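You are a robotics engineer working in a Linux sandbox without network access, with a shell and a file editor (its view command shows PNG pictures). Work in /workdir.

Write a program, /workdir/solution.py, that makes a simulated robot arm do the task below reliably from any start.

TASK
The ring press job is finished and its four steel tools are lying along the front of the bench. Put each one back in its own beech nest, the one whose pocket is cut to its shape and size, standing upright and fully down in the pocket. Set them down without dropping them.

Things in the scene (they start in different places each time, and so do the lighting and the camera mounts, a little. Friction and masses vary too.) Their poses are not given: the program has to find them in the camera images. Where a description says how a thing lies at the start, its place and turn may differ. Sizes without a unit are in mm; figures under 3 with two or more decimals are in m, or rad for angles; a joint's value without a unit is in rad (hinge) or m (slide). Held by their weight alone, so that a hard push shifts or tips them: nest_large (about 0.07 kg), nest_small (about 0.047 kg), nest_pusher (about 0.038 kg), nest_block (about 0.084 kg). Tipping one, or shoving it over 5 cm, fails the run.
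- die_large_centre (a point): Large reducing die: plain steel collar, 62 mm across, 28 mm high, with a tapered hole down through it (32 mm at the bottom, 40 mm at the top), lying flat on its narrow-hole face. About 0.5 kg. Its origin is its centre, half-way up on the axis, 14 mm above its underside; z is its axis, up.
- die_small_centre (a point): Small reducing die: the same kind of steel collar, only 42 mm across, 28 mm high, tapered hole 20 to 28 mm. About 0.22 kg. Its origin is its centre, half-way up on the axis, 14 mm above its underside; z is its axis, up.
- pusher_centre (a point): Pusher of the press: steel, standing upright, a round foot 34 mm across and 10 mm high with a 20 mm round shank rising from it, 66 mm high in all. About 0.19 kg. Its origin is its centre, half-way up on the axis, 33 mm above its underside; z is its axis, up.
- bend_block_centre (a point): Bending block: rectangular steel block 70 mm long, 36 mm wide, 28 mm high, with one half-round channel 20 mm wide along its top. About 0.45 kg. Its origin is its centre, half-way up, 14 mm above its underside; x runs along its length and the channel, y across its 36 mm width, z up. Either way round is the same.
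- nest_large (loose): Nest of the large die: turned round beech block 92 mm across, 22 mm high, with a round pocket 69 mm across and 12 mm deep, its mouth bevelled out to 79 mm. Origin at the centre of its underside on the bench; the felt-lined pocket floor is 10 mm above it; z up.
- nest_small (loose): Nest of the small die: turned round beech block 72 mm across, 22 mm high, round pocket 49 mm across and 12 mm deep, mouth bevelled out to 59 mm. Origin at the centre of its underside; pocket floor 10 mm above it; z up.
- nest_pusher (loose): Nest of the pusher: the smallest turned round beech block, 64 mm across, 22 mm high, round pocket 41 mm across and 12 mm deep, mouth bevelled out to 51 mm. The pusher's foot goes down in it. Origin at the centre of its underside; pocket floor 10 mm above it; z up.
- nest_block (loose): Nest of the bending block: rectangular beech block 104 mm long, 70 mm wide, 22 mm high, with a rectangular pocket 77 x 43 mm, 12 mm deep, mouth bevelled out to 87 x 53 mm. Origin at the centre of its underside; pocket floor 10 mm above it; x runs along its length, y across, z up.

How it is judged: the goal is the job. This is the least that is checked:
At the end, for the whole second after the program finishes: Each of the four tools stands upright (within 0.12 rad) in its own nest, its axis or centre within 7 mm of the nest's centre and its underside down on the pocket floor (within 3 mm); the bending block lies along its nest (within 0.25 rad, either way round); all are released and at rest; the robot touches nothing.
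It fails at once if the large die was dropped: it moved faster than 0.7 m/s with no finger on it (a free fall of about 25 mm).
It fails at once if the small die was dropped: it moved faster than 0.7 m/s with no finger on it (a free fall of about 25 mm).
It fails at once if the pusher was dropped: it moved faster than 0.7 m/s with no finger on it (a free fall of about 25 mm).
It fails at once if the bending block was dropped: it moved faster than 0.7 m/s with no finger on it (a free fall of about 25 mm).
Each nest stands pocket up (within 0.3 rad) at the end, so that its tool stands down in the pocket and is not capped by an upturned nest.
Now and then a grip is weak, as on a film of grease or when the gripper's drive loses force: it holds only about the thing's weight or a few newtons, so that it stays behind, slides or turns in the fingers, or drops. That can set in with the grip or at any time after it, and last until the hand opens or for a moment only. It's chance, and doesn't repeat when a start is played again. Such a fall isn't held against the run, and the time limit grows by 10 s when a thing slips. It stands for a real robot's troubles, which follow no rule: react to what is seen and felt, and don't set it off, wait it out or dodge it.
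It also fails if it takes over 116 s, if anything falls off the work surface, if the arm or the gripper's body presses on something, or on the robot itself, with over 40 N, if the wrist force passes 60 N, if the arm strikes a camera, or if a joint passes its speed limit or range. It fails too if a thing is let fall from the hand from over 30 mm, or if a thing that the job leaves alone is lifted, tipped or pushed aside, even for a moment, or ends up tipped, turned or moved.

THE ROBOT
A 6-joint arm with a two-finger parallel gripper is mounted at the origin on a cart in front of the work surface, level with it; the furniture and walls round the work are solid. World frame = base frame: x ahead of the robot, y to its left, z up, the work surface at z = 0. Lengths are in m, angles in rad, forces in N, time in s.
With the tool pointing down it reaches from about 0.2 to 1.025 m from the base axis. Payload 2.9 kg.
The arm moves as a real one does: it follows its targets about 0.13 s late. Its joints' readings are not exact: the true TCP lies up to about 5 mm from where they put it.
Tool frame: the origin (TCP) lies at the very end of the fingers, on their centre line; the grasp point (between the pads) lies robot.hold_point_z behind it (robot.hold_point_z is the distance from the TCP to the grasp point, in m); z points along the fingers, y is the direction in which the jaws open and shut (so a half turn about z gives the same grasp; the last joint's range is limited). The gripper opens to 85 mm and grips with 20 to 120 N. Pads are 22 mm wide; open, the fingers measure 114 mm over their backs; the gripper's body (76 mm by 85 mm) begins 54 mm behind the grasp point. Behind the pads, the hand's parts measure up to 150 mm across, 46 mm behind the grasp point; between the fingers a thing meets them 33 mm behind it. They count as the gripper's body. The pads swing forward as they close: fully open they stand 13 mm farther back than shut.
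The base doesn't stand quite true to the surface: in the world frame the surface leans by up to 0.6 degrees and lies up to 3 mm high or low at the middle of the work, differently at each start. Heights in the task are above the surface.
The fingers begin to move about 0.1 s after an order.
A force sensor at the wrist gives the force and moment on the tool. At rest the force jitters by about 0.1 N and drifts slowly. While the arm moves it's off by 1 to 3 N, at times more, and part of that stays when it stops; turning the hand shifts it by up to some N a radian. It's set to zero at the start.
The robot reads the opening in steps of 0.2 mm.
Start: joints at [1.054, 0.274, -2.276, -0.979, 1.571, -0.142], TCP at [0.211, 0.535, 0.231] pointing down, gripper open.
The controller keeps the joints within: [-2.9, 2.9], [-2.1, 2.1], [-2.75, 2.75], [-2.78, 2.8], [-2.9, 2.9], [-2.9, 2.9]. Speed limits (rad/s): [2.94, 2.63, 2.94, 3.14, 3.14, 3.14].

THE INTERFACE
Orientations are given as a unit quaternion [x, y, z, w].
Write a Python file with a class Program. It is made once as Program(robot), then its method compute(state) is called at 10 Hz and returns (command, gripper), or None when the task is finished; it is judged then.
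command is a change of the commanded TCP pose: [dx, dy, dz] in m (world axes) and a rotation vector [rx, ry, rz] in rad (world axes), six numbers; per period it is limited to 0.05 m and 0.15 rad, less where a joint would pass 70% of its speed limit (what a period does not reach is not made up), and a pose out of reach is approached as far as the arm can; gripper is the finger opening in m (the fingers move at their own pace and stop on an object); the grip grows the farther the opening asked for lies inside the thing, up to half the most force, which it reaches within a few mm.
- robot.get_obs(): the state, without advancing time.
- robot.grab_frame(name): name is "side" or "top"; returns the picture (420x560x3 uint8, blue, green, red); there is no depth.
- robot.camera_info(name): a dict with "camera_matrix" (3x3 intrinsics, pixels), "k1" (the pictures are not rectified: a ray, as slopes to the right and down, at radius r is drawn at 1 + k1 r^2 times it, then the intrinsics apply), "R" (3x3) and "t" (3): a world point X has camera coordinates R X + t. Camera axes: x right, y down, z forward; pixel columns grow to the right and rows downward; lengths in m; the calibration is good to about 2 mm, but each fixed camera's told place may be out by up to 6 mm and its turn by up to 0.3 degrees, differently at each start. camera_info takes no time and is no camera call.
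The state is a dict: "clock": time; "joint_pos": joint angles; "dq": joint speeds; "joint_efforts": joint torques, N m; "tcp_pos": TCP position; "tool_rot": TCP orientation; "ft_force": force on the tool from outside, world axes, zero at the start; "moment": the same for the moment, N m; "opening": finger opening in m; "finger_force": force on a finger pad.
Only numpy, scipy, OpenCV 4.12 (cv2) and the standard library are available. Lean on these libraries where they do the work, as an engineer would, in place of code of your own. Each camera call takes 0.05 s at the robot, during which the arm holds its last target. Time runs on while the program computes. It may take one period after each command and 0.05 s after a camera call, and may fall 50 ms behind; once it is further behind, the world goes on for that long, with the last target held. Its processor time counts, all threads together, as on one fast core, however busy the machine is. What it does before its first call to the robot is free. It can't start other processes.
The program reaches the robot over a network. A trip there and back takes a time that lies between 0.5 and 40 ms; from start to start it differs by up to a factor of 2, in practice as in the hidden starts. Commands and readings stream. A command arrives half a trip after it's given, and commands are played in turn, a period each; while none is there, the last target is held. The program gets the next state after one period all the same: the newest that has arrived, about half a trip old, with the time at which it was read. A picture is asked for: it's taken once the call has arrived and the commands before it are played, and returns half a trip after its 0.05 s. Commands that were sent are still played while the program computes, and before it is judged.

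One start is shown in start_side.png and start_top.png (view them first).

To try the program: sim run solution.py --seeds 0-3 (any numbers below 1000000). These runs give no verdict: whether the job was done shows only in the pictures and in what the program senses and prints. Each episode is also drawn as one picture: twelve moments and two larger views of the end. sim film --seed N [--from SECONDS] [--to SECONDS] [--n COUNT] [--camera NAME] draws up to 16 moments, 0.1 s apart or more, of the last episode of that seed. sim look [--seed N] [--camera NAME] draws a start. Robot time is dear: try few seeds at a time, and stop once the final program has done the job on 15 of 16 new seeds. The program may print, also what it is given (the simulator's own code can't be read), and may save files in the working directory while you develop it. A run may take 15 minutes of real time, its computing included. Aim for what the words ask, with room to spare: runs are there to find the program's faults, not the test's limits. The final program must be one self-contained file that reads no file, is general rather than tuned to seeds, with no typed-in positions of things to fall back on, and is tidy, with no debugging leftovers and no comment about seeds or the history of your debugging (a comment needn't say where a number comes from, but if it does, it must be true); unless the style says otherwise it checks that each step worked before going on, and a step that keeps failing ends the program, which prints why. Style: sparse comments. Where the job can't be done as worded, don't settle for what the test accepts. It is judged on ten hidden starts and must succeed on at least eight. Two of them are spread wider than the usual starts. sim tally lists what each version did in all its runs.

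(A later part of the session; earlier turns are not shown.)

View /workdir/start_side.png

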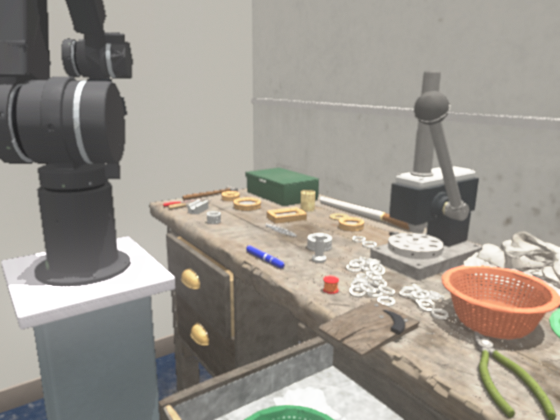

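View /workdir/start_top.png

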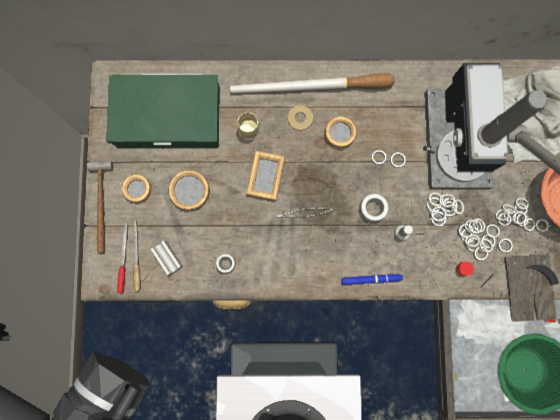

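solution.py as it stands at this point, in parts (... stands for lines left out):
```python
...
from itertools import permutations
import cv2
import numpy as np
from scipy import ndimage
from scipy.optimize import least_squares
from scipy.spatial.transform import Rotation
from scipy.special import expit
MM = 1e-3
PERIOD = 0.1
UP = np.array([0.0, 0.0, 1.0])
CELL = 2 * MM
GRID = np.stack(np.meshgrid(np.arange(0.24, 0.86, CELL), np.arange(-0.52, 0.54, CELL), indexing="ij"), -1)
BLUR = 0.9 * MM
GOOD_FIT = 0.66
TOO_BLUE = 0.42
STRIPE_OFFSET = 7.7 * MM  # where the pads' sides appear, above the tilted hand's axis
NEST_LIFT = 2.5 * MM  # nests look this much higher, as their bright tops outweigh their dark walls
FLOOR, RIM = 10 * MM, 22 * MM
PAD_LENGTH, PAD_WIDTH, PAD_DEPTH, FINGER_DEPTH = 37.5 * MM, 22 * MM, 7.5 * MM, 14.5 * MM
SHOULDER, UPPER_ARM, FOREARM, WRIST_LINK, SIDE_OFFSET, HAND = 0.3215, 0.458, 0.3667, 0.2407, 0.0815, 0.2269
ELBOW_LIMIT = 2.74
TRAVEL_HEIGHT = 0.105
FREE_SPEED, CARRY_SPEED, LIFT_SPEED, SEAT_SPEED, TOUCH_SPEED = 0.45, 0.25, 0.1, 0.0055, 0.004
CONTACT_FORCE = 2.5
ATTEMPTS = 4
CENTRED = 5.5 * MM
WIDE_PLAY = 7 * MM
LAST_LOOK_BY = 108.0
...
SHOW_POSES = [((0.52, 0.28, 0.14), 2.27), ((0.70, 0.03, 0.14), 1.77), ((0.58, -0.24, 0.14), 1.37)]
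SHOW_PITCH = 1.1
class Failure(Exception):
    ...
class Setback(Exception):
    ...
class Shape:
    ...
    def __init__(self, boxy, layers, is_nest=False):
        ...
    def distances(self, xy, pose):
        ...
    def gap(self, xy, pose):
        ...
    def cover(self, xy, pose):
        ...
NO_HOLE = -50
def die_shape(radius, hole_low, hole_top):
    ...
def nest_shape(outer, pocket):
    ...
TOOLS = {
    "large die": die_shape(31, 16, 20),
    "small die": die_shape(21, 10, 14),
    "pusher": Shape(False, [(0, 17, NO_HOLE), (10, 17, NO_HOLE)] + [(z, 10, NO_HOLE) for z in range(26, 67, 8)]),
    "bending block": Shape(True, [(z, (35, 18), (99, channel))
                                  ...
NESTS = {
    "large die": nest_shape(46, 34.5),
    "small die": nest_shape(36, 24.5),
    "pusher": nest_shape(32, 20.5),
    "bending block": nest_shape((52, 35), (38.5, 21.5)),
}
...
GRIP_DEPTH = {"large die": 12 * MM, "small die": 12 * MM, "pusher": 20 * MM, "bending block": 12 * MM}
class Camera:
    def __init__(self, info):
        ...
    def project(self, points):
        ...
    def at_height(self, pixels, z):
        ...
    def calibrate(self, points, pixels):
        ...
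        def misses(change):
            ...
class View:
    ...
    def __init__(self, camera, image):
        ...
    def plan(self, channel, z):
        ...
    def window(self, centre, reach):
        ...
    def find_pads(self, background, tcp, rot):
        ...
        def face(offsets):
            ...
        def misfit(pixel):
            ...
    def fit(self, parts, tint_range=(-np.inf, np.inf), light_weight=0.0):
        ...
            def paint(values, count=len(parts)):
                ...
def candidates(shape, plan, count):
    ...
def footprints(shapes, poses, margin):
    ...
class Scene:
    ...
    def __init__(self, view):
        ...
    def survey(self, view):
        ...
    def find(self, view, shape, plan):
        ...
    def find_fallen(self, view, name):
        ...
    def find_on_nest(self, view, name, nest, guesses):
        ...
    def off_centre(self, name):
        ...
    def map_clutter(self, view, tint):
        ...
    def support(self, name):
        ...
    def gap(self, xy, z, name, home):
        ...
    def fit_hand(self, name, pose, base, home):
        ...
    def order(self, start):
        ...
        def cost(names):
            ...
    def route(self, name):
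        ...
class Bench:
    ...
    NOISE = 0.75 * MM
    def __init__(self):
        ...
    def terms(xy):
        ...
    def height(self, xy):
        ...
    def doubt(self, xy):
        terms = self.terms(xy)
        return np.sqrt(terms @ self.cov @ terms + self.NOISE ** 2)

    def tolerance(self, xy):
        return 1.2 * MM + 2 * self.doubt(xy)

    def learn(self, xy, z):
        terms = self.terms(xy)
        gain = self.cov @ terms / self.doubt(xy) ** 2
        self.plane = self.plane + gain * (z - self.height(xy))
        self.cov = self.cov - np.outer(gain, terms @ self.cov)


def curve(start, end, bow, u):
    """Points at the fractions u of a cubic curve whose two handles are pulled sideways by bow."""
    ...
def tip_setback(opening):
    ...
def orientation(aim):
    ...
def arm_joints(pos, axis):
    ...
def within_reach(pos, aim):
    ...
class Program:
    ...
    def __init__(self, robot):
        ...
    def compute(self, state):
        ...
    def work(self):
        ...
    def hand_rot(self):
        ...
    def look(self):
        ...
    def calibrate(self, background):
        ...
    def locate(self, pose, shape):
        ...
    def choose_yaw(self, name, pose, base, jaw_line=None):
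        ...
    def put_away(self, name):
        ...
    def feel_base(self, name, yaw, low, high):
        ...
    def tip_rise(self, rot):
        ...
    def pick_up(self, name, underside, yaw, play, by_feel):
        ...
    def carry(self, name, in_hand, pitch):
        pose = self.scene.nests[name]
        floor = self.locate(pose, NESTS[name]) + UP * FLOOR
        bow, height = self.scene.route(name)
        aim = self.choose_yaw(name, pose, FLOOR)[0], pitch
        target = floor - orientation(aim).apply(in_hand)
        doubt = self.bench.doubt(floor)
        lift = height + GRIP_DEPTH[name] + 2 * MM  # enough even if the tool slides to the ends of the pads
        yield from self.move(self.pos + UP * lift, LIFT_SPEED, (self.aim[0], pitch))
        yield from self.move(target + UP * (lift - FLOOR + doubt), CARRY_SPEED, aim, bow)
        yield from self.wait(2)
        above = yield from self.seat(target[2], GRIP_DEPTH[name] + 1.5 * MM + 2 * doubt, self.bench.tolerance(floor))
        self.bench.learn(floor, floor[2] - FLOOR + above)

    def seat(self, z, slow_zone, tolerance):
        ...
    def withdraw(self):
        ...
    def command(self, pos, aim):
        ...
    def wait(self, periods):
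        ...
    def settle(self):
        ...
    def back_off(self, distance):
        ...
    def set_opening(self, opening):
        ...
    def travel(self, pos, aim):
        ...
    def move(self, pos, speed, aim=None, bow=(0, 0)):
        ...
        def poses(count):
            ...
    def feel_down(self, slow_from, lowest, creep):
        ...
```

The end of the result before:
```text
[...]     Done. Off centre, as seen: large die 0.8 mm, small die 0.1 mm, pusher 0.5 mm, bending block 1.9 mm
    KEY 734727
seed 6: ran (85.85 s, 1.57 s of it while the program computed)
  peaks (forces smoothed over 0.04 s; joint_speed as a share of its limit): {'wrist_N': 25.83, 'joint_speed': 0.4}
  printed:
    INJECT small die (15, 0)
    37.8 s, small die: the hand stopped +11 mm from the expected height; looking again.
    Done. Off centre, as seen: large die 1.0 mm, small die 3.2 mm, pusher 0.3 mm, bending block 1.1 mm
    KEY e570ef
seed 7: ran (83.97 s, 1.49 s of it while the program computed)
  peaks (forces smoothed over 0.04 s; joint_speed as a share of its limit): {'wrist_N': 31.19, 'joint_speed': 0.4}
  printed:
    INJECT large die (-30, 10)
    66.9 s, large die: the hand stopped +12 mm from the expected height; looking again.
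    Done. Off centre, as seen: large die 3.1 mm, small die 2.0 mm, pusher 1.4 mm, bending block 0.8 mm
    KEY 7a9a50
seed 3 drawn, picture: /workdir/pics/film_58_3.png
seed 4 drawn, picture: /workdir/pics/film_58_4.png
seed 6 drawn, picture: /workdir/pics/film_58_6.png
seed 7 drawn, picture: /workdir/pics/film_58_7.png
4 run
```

```bash
cd /workdir; python3 - <<'EOF'
import pickle,numpy as np
np.set_printoptions(precision=1,suppress=True)
d=pickle.load(open('data/rund_003.pkl','rb')); L=d['log']
for a,b in zip(L,L[1:]):
    if bool(a['held'])!=bool(b['held']): print('%.1f'%a['clock'],'grip' if b['held'] else 'release',a['tcp_pos']*1e3,'%.1f'%(a['opening']*1e3))
print(d['plane']*1e3, pickle.load(open('data/runc_003.pkl','rb'))['plane']*1e3)
EOF
```

View /workdir/pics/film_58_3.png

```text
17.5 grip [ 511.9 -200.     6.6] 59.5
23.3 release [ 661.2 -206.4   17.7] 59.3
31.5 grip [ 384.2 -310.     9.4] 34.4
39.4 release [497.9 279.5  33.5] 34.4
59.3 grip [498.8 277.4  28.4] 35.8
64.1 release [499.  267.7  28.5] 35.1
73.1 grip [379.3 236.7  41.9] 17.7
81.5 release [538.6 172.2  52.7] 17.7
100.9 grip [458.9  97.6  10.7] 39.2
107.1 release [601.7  -6.4  21.4] 39.2
[-2.8  9.6  8.5] [-4.2  6.9  2.6]
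```

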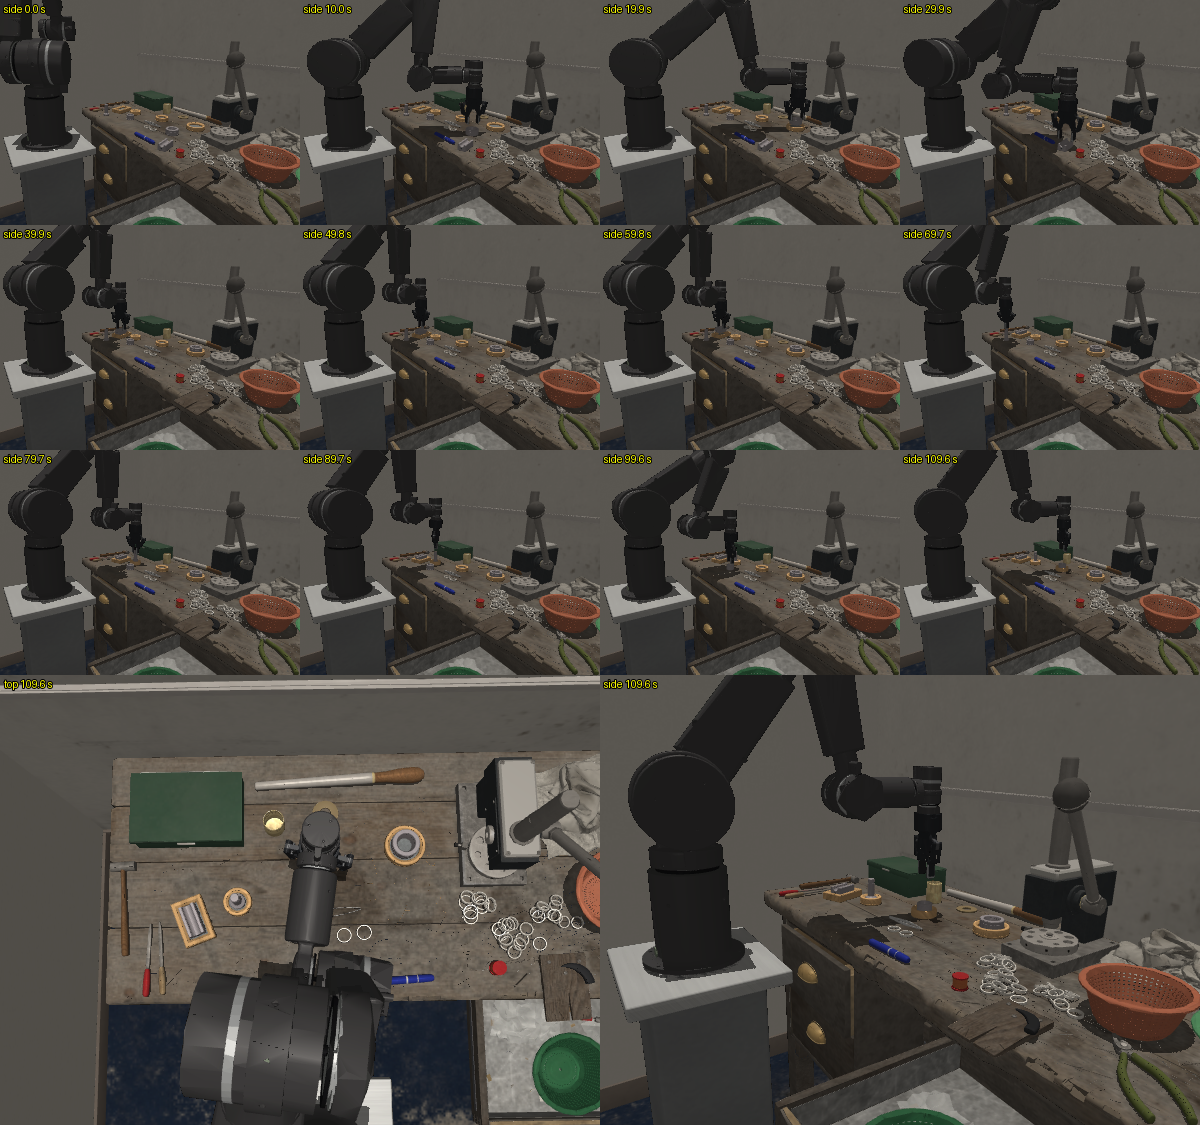

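```bash
cd /workdir; python3 - <<'EOF'
t=open('solution.py').read()
def rep(a,b):
    global t
    assert t.count(a)==1,(a,t.count(a)); t=t.replace(a,b)
rep('''    def learn(self, xy, z):
        terms = self.terms(xy)
        gain = self.cov @ terms / self.doubt(xy) ** 2
''','''    def learn(self, xy, z, extra_doubt=0.0):
        terms = self.terms(xy)
        gain = self.cov @ terms / (self.doubt(xy) ** 2 + extra_doubt ** 2)
''')
rep('''        self.bench.learn(floor, floor[2] - FLOOR + above)
''','''        # An early contact may only mean that the tool has slid in the fingers.
        self.bench.learn(floor, floor[2] - FLOOR + above, max(above, 0))
''')
open('solution.py','w').write(t)
EOF
sim run solution.py --seeds 100-107 | tee dev/f1.log
```

```text
seed 100: ran (88.04 s, 0.97 s of it while the program computed)
  peaks (forces smoothed over 0.04 s; joint_speed as a share of its limit): {'wrist_N': 24.18, 'joint_speed': 0.4}
  printed:
    48.7 s, pusher: it slipped out of the fingers; looking again.
    Done. Off centre, as seen: large die 0.3 mm, small die 0.5 mm, pusher 0.2 mm, bending block 1.0 mm
seed 101: ran (74.14 s, 0.97 s of it while the program computed)
  peaks (forces smoothed over 0.04 s; joint_speed as a share of its limit): {'wrist_N': 19.78, 'joint_speed': 0.43}
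  printed:
    Done. Off centre, as seen: large die 0.6 mm, small die 0.8 mm, pusher 0.8 mm, bending block 0.6 mm
seed 102: ran (87.85 s, 1.48 s of it while the program computed)
  peaks (forces smoothed over 0.04 s; joint_speed as a share of its limit): {'wrist_N': 21.96, 'joint_speed': 0.41}
  printed:
    18.3 s, large die: it slipped out of the fingers; looking again.
    Done. Off centre, as seen: large die 1.0 mm, small die 0.4 mm, pusher 0.5 mm, bending block 0.5 mm
seed 103: ran (76.38 s, 0.92 s of it while the program computed)
  peaks (forces smoothed over 0.04 s; joint_speed as a share of its limit): {'wrist_N': 20.23, 'joint_speed': 0.46}
  printed:
    17.7 s, small die: poor grip, 4 N at 41 mm.
    Done. Off centre, as seen: large die 0.3 mm, small die 0.7 mm, pusher 0.7 mm, bending block 1.4 mm
seed 104: ran (75.88 s, 0.72 s of it while the program computed)
  peaks (forces smoothed over 0.04 s; joint_speed as a share of its limit): {'wrist_N': 21.65, 'joint_speed': 0.44}
  printed:
    Done. Off centre, as seen: large die 1.0 mm, small die 0.8 mm, pusher 0.7 mm, bending block 1.0 mm
seed 105: ran (76.63 s, 0.76 s of it while the program computed)
  peaks (forces smoothed over 0.04 s; joint_speed as a share of its limit): {'wrist_N': 21.76, 'joint_speed': 0.4}
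  printed:
    Done. Off centre, as seen: large die 0.4 mm, small die 0.7 mm, pusher 0.4 mm, bending block 0.5 mm
seed 106: ran (76.53 s, 0.76 s of it while the program computed)
  peaks (forces smoothed over 0.04 s; joint_speed as a share of its limit): {'wrist_N': 22.34, 'joint_speed': 0.41}
  printed:
    Done. Off centre, as seen: large die 0.3 mm, small die 1.0 mm, pusher 0.8 mm, bending block 1.0 mm
seed 107: ran (75.79 s, 0.72 s of it while the program computed)
  peaks (forces smoothed over 0.04 s; joint_speed as a share of its limit): {'wrist_N': 22.36, 'joint_speed': 0.4}
  printed:
    Done. Off centre, as seen: large die 1.2 mm, small die 0.4 mm, pusher 1.0 mm, bending block 0.6 mm
seed 100 drawn, picture: /workdir/pics/film_66_100.png
seed 101 drawn, picture: /workdir/pics/film_66_101.png
seed 102 drawn, picture: /workdir/pics/film_66_102.png
seed 103 drawn, picture: /workdir/pics/film_66_103.png
seed 104 drawn, picture: /workdir/pics/film_66_104.png
seed 105 drawn, picture: /workdir/pics/film_66_105.png
seed 106 drawn, picture: /workdir/pics/film_66_106.png
seed 107 drawn, picture: /workdir/pics/film_66_107.png
8 run
```

```bash
cd /workdir; sim tally | tail -3; md5sum solution.py; ls pics | grep -E '_1[01][0-9]\.png'; ls dev
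```

```text
version 7, dev/logged.py: 4 runs, on seeds 2-5; peak wrist force 36 N, highest fall 2 mm, largest shift of a thing to be left alone 0 mm
version 8, dev/logged.py: 4 runs, on seeds 3-4,6-7; peak wrist force 31 N, highest fall 4 mm, largest shift of a thing to be left alone 0 mm
version 9, solution.py as it stands: 8 runs, on seeds 100-107; peak wrist force 24 N, highest fall 2 mm, largest shift of a thing to be left alone 0 mm
d63f9ba7007d044f05d2c79074f5f48c  solution.py
film_66_100.png
film_66_101.png
film_66_102.png
film_66_103.png
film_66_104.png
film_66_105.png
film_66_106.png
film_66_107.png
bias.py
ends.py
exp1.py
exp2.py
f1.log
feat.py
fp.py
inj.py
last.log
logged.py
mk.py
pads.py
plan.txt
probe.log
probe.py
reg.py
run.sh
show.py
stress.py
stress2.py
tpair.py
tscene.py
tvis.py
vis.py
zoom.py
```

```bash
cd /workdir; sim run solution.py --seeds 108-115 | tee dev/f2.log; sim tally | tail -2; python3 - <<'EOF'
import cv2,glob,numpy as np
for b in (100,108):
    cells=[]
    for s in range(b,b+8):
        im=cv2.imread(glob.glob(f'pics/film_*_{s}.png')[-1])
        top=cv2.resize(im[790:1010,100:500],None,fx=1.25,fy=1.25,interpolation=cv2.INTER_CUBIC)
        side=cv2.resize(im[835:972,760:1010],(500,275),interpolation=cv2.INTER_CUBIC)
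        c=np.hstack([top,side]); cv2.putText(c,str(s),(5,20),0,.7,(0,255,255),2); cells.append(c)
    cv2.imwrite(f'pics/end{b}.png',np.vstack([np.hstack(cells[i:i+2]) for i in range(0,8,2)]))
EOF
```

```text
seed 108: ran (75.75 s, 0.68 s of it while the program computed)
  peaks (forces smoothed over 0.04 s; joint_speed as a share of its limit): {'wrist_N': 21.96, 'joint_speed': 0.4}
  printed:
    Done. Off centre, as seen: large die 1.5 mm, small die 0.8 mm, pusher 1.3 mm, bending block 0.4 mm
seed 109: ran (69.56 s, 0.49 s of it while the program computed)
  peaks (forces smoothed over 0.04 s; joint_speed as a share of its limit): {'wrist_N': 22.38, 'joint_speed': 0.48}
  printed:
    Done. Off centre, as seen: large die 1.2 mm, small die 2.1 mm, pusher 0.7 mm, bending block 0.7 mm
seed 110: ran (74.63 s, 0.56 s of it while the program computed)
  peaks (forces smoothed over 0.04 s; joint_speed as a share of its limit): {'wrist_N': 21.72, 'joint_speed': 0.4}
  printed:
    Done. Off centre, as seen: large die 1.3 mm, small die 0.5 mm, pusher 0.3 mm, bending block 0.8 mm
seed 111: ran (83.68 s, 1.06 s of it while the program computed)
  peaks (forces smoothed over 0.04 s; joint_speed as a share of its limit): {'wrist_N': 23.46, 'joint_speed': 0.4}
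  printed:
    47.5 s, large die: it slipped out of the fingers; looking again.
    Done. Off centre, as seen: large die 0.8 mm, small die 1.1 mm, pusher 1.2 mm, bending block 0.7 mm
seed 112: ran (89.96 s, 1.39 s of it while the program computed)
  peaks (forces smoothed over 0.04 s; joint_speed as a share of its limit): {'wrist_N': 22.24, 'joint_speed': 0.51}
  printed:
    49.6 s, large die: it slipped out of the fingers; looking again.
    Done. Off centre, as seen: large die 1.3 mm, small die 1.2 mm, pusher 0.9 mm, bending block 2.0 mm
seed 113: ran (76.46 s, 0.79 s of it while the program computed)
  peaks (forces smoothed over 0.04 s; joint_speed as a share of its limit): {'wrist_N': 22.34, 'joint_speed': 0.4}
  printed:
    Done. Off centre, as seen: large die 1.9 mm, small die 0.5 mm, pusher 0.9 mm, bending block 1.9 mm
seed 114: ran (77.5 s, 0.93 s of it while the program computed)
  peaks (forces smoothed over 0.04 s; joint_speed as a share of its limit): {'wrist_N': 22.29, 'joint_speed': 0.43}
  printed:
    Done. Off centre, as seen: large die 0.9 mm, small die 0.8 mm, pusher 0.3 mm, bending block 0.5 mm
seed 115: ran (75.81 s, 0.54 s of it while the program computed)
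  peaks (forces smoothed over 0.04 s; joint_speed as a share of its limit): {'wrist_N': 17.96, 'joint_speed': 0.4}
  printed:
    Done. Off centre, as seen: large die 1.3 mm, small die 1.3 mm, pusher 0.5 mm, bending block 0.7 mm
seed 108 drawn, picture: /workdir/pics/film_74_108.png
seed 109 drawn, picture: /workdir/pics/film_74_109.png
seed 110 drawn, picture: /workdir/pics/film_74_110.png
seed 111 drawn, picture: /workdir/pics/film_74_111.png
seed 112 drawn, picture: /workdir/pics/film_74_112.png
seed 113 drawn, picture: /workdir/pics/film_74_113.png
seed 114 drawn, picture: /workdir/pics/film_74_114.png
seed 115 drawn, picture: /workdir/pics/film_74_115.png
8 run
version 8, dev/logged.py: 4 runs, on seeds 3-4,6-7; peak wrist force 31 N, highest fall 4 mm, largest shift of a thing to be left alone 0 mm
version 9, solution.py as it stands: 16 runs, on seeds 100-115; peak wrist force 24 N, highest fall 2 mm, largest shift of a thing to be left alone 0 mm
```

View /workdir/pics/end100.png

View /workdir/pics/end108.png

```bash
cd /workdir; sim tally; md5sum solution.py; grep -nE 'print\(|open\(|DBG|seed|pickle|^import|^from' solution.py; sim film --seed 112 --from 47.5 --to 50.5 --n 12 --camera side; sim film --seed 102 --from 16.5 --to 19.2 --n 12 --camera side
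```

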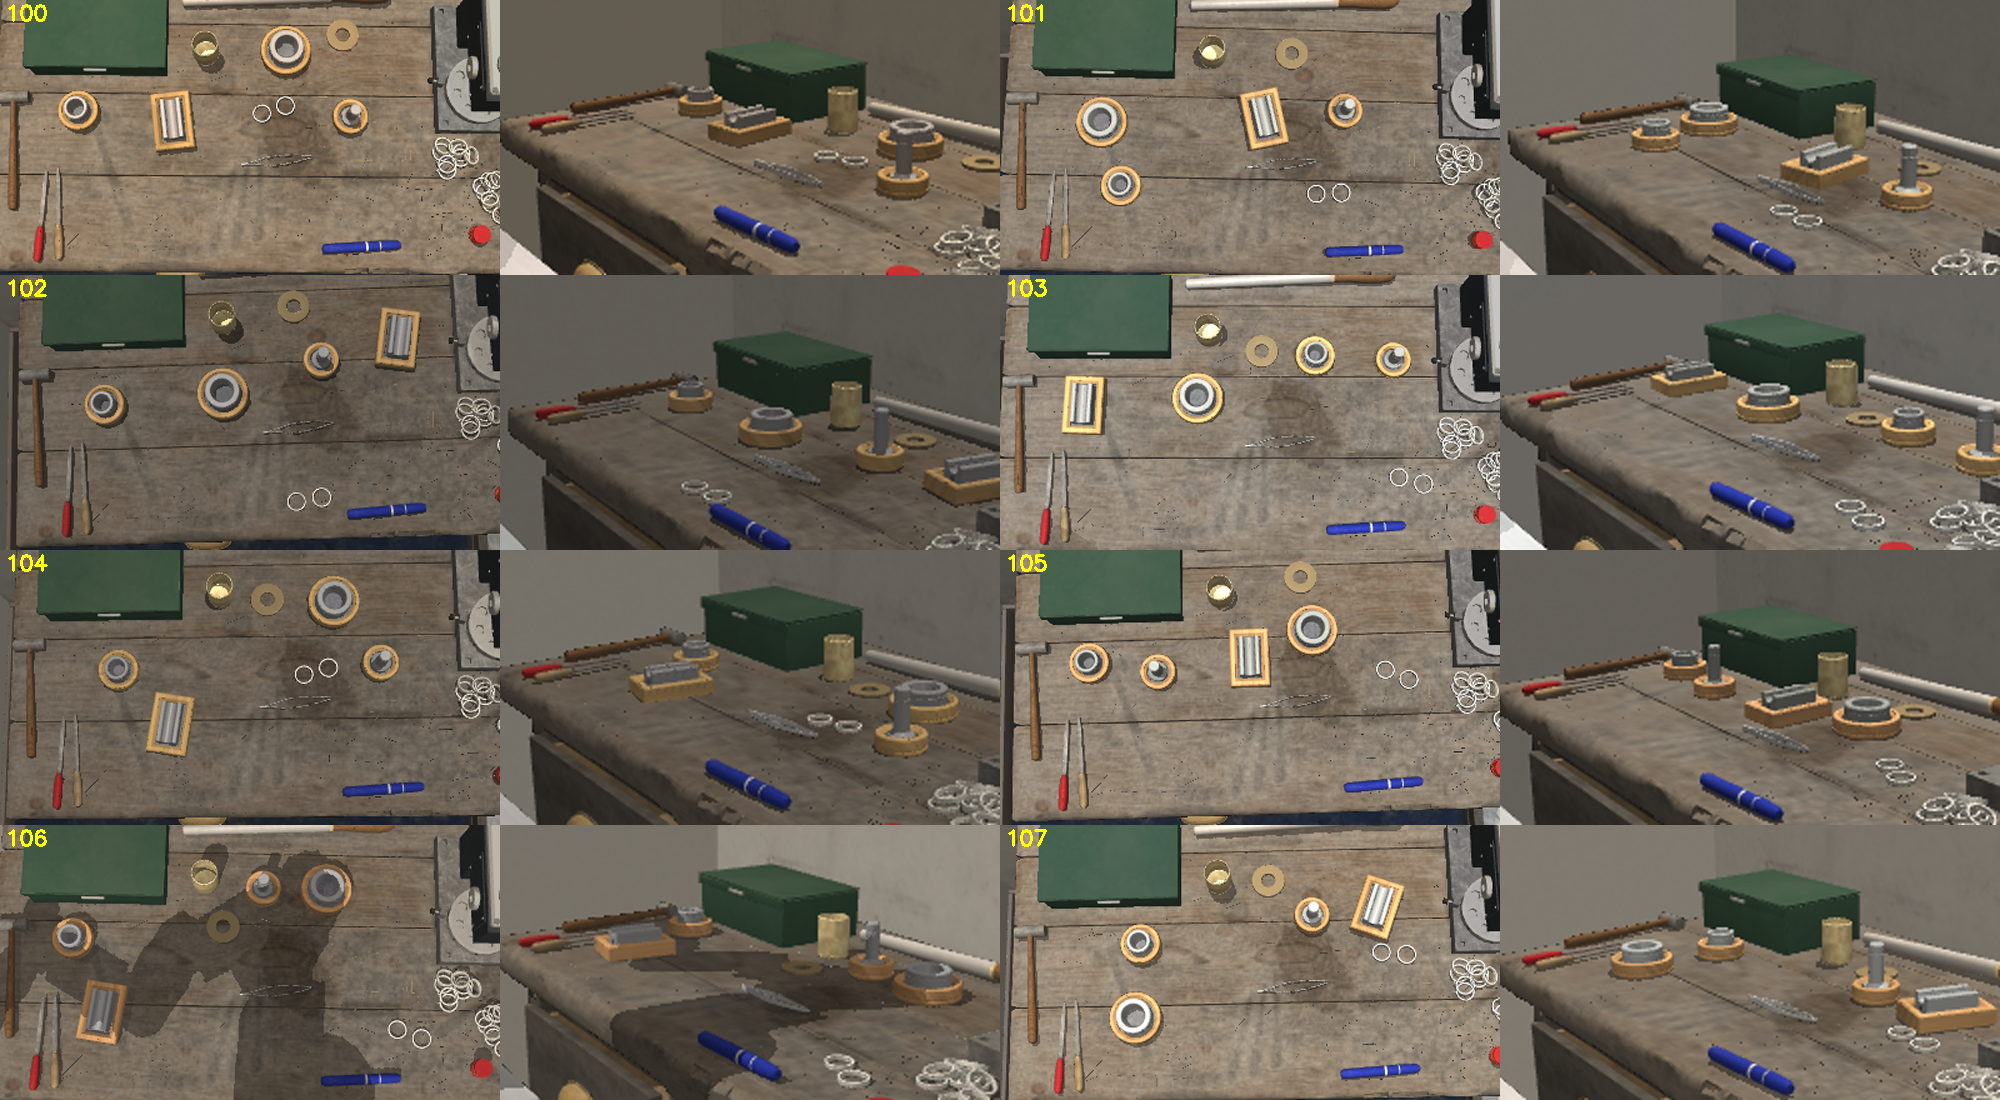

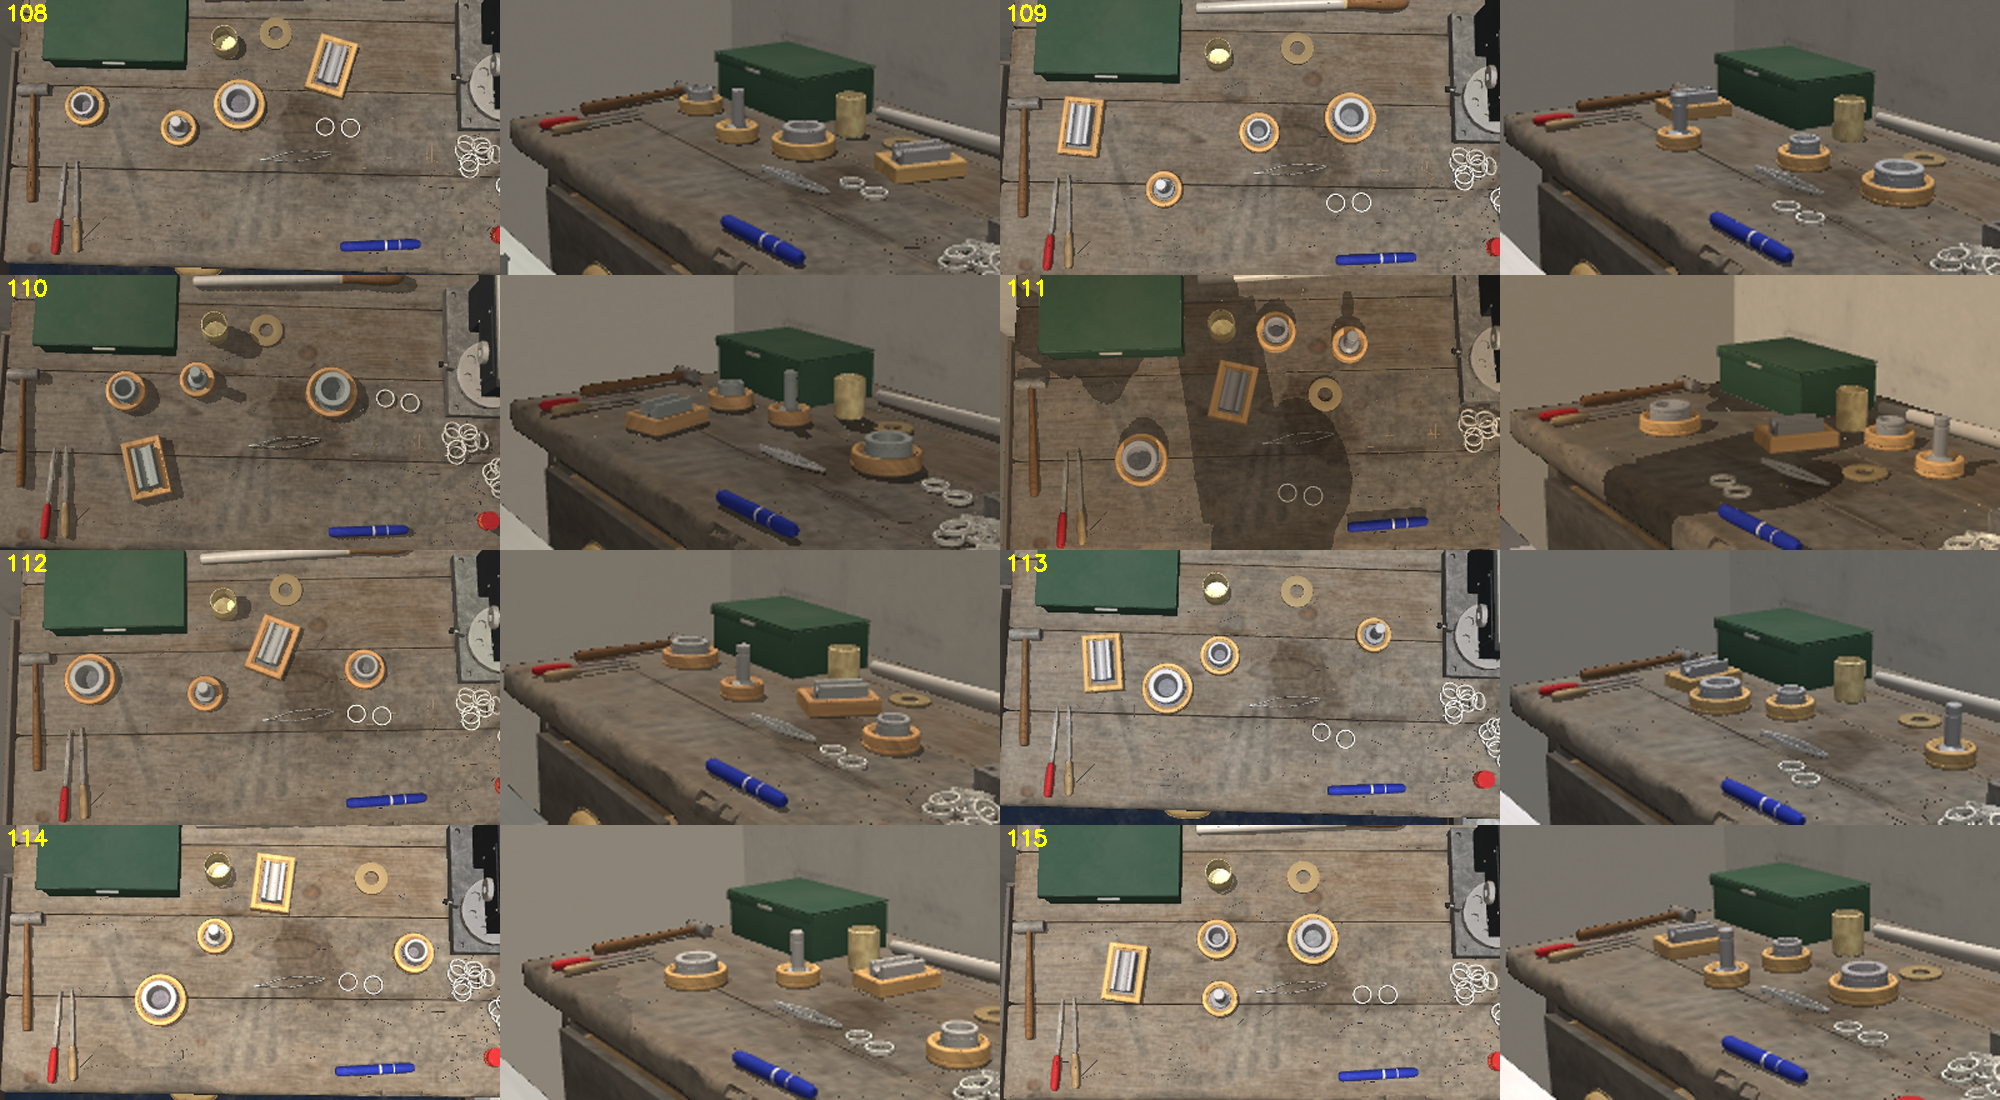

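```text
version 1, dev/probe.py: 2 runs, on seeds 0-1; peak wrist force 0 N, highest fall 0 mm, largest shift of a thing to be left alone 0 mm
version 2, dev/probe.py: 40 runs, on seeds 0-39; peak wrist force 0 N, highest fall 0 mm, largest shift of a thing to be left alone 0 mm
version 3, dev/exp1.py: 1 runs, on seeds 0; peak wrist force 38 N, highest fall 0 mm, largest shift of a thing to be left alone 0 mm
version 4, dev/exp2.py: 1 runs, on seeds 0; peak wrist force 52 N, highest fall 0 mm, largest shift of a thing to be left alone 0 mm
version 5, dev/logged.py: 2 runs, on seeds 0-1; peak wrist force 45 N, highest fall 0 mm, largest shift of a thing to be left alone 0 mm
version 6, dev/logged.py: 4 runs, on seeds 21-23,34; peak wrist force 37 N, highest fall 0 mm, largest shift of a thing to be left alone 0 mm
version 7, dev/logged.py: 4 runs, on seeds 2-5; peak wrist force 36 N, highest fall 2 mm, largest shift of a thing to be left alone 0 mm
version 8, dev/logged.py: 4 runs, on seeds 3-4,6-7; peak wrist force 31 N, highest fall 4 mm, largest shift of a thing to be left alone 0 mm
version 9, solution.py as it stands: 16 runs, on seeds 100-115; peak wrist force 24 N, highest fall 2 mm, largest shift of a thing to be left alone 0 mm
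d63f9ba7007d044f05d2c79074f5f48c  solution.py
6:from itertools import permutations
8:import cv2
9:import numpy as np
10:from scipy import ndimage
11:from scipy.optimize import least_squares
12:from scipy.spatial.transform import Rotation
13:from scipy.special import expit
529:                        print(f"{self.state['clock']:.1f} s, {name}: {setback}; looking again.")
535:                    print("Done by feel; there is no time for a last look.")
540:            print("Done. Off centre, as seen:", ", ".join(f"{n} {scene.off_centre(n) / MM:.1f} mm" for n in TOOLS))
542:            print(f"Stopped: {failure}.")
651:            print(f"{self.state['clock']:.1f} s, {name}: poor grip, {felt}.")
picture: /workdir/pics/part_0_112.png
picture: /workdir/pics/part_1_102.png
```

View /workdir/pics/part_0_112.png

View /workdir/pics/part_1_102.png

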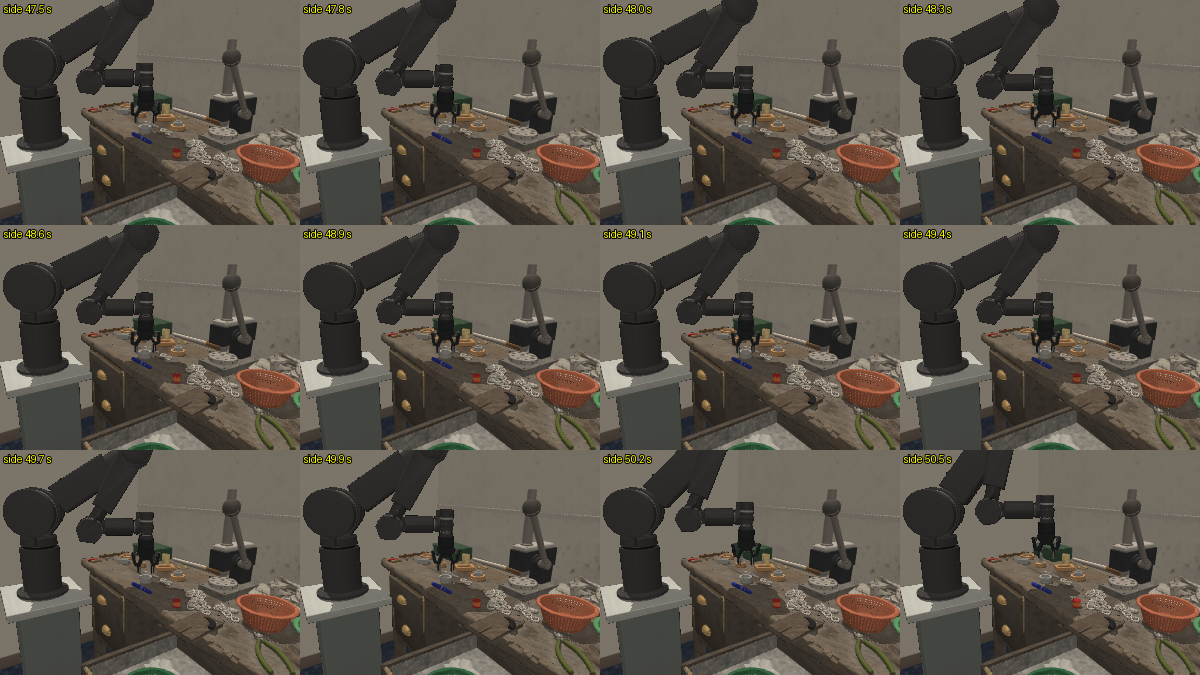

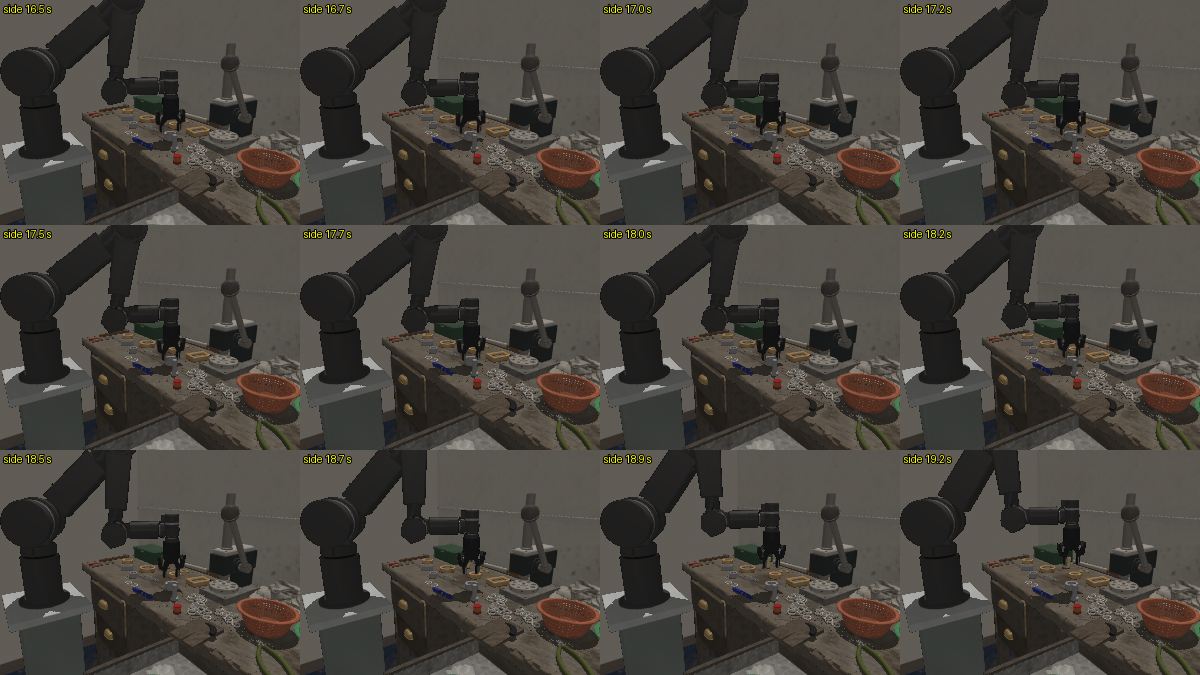

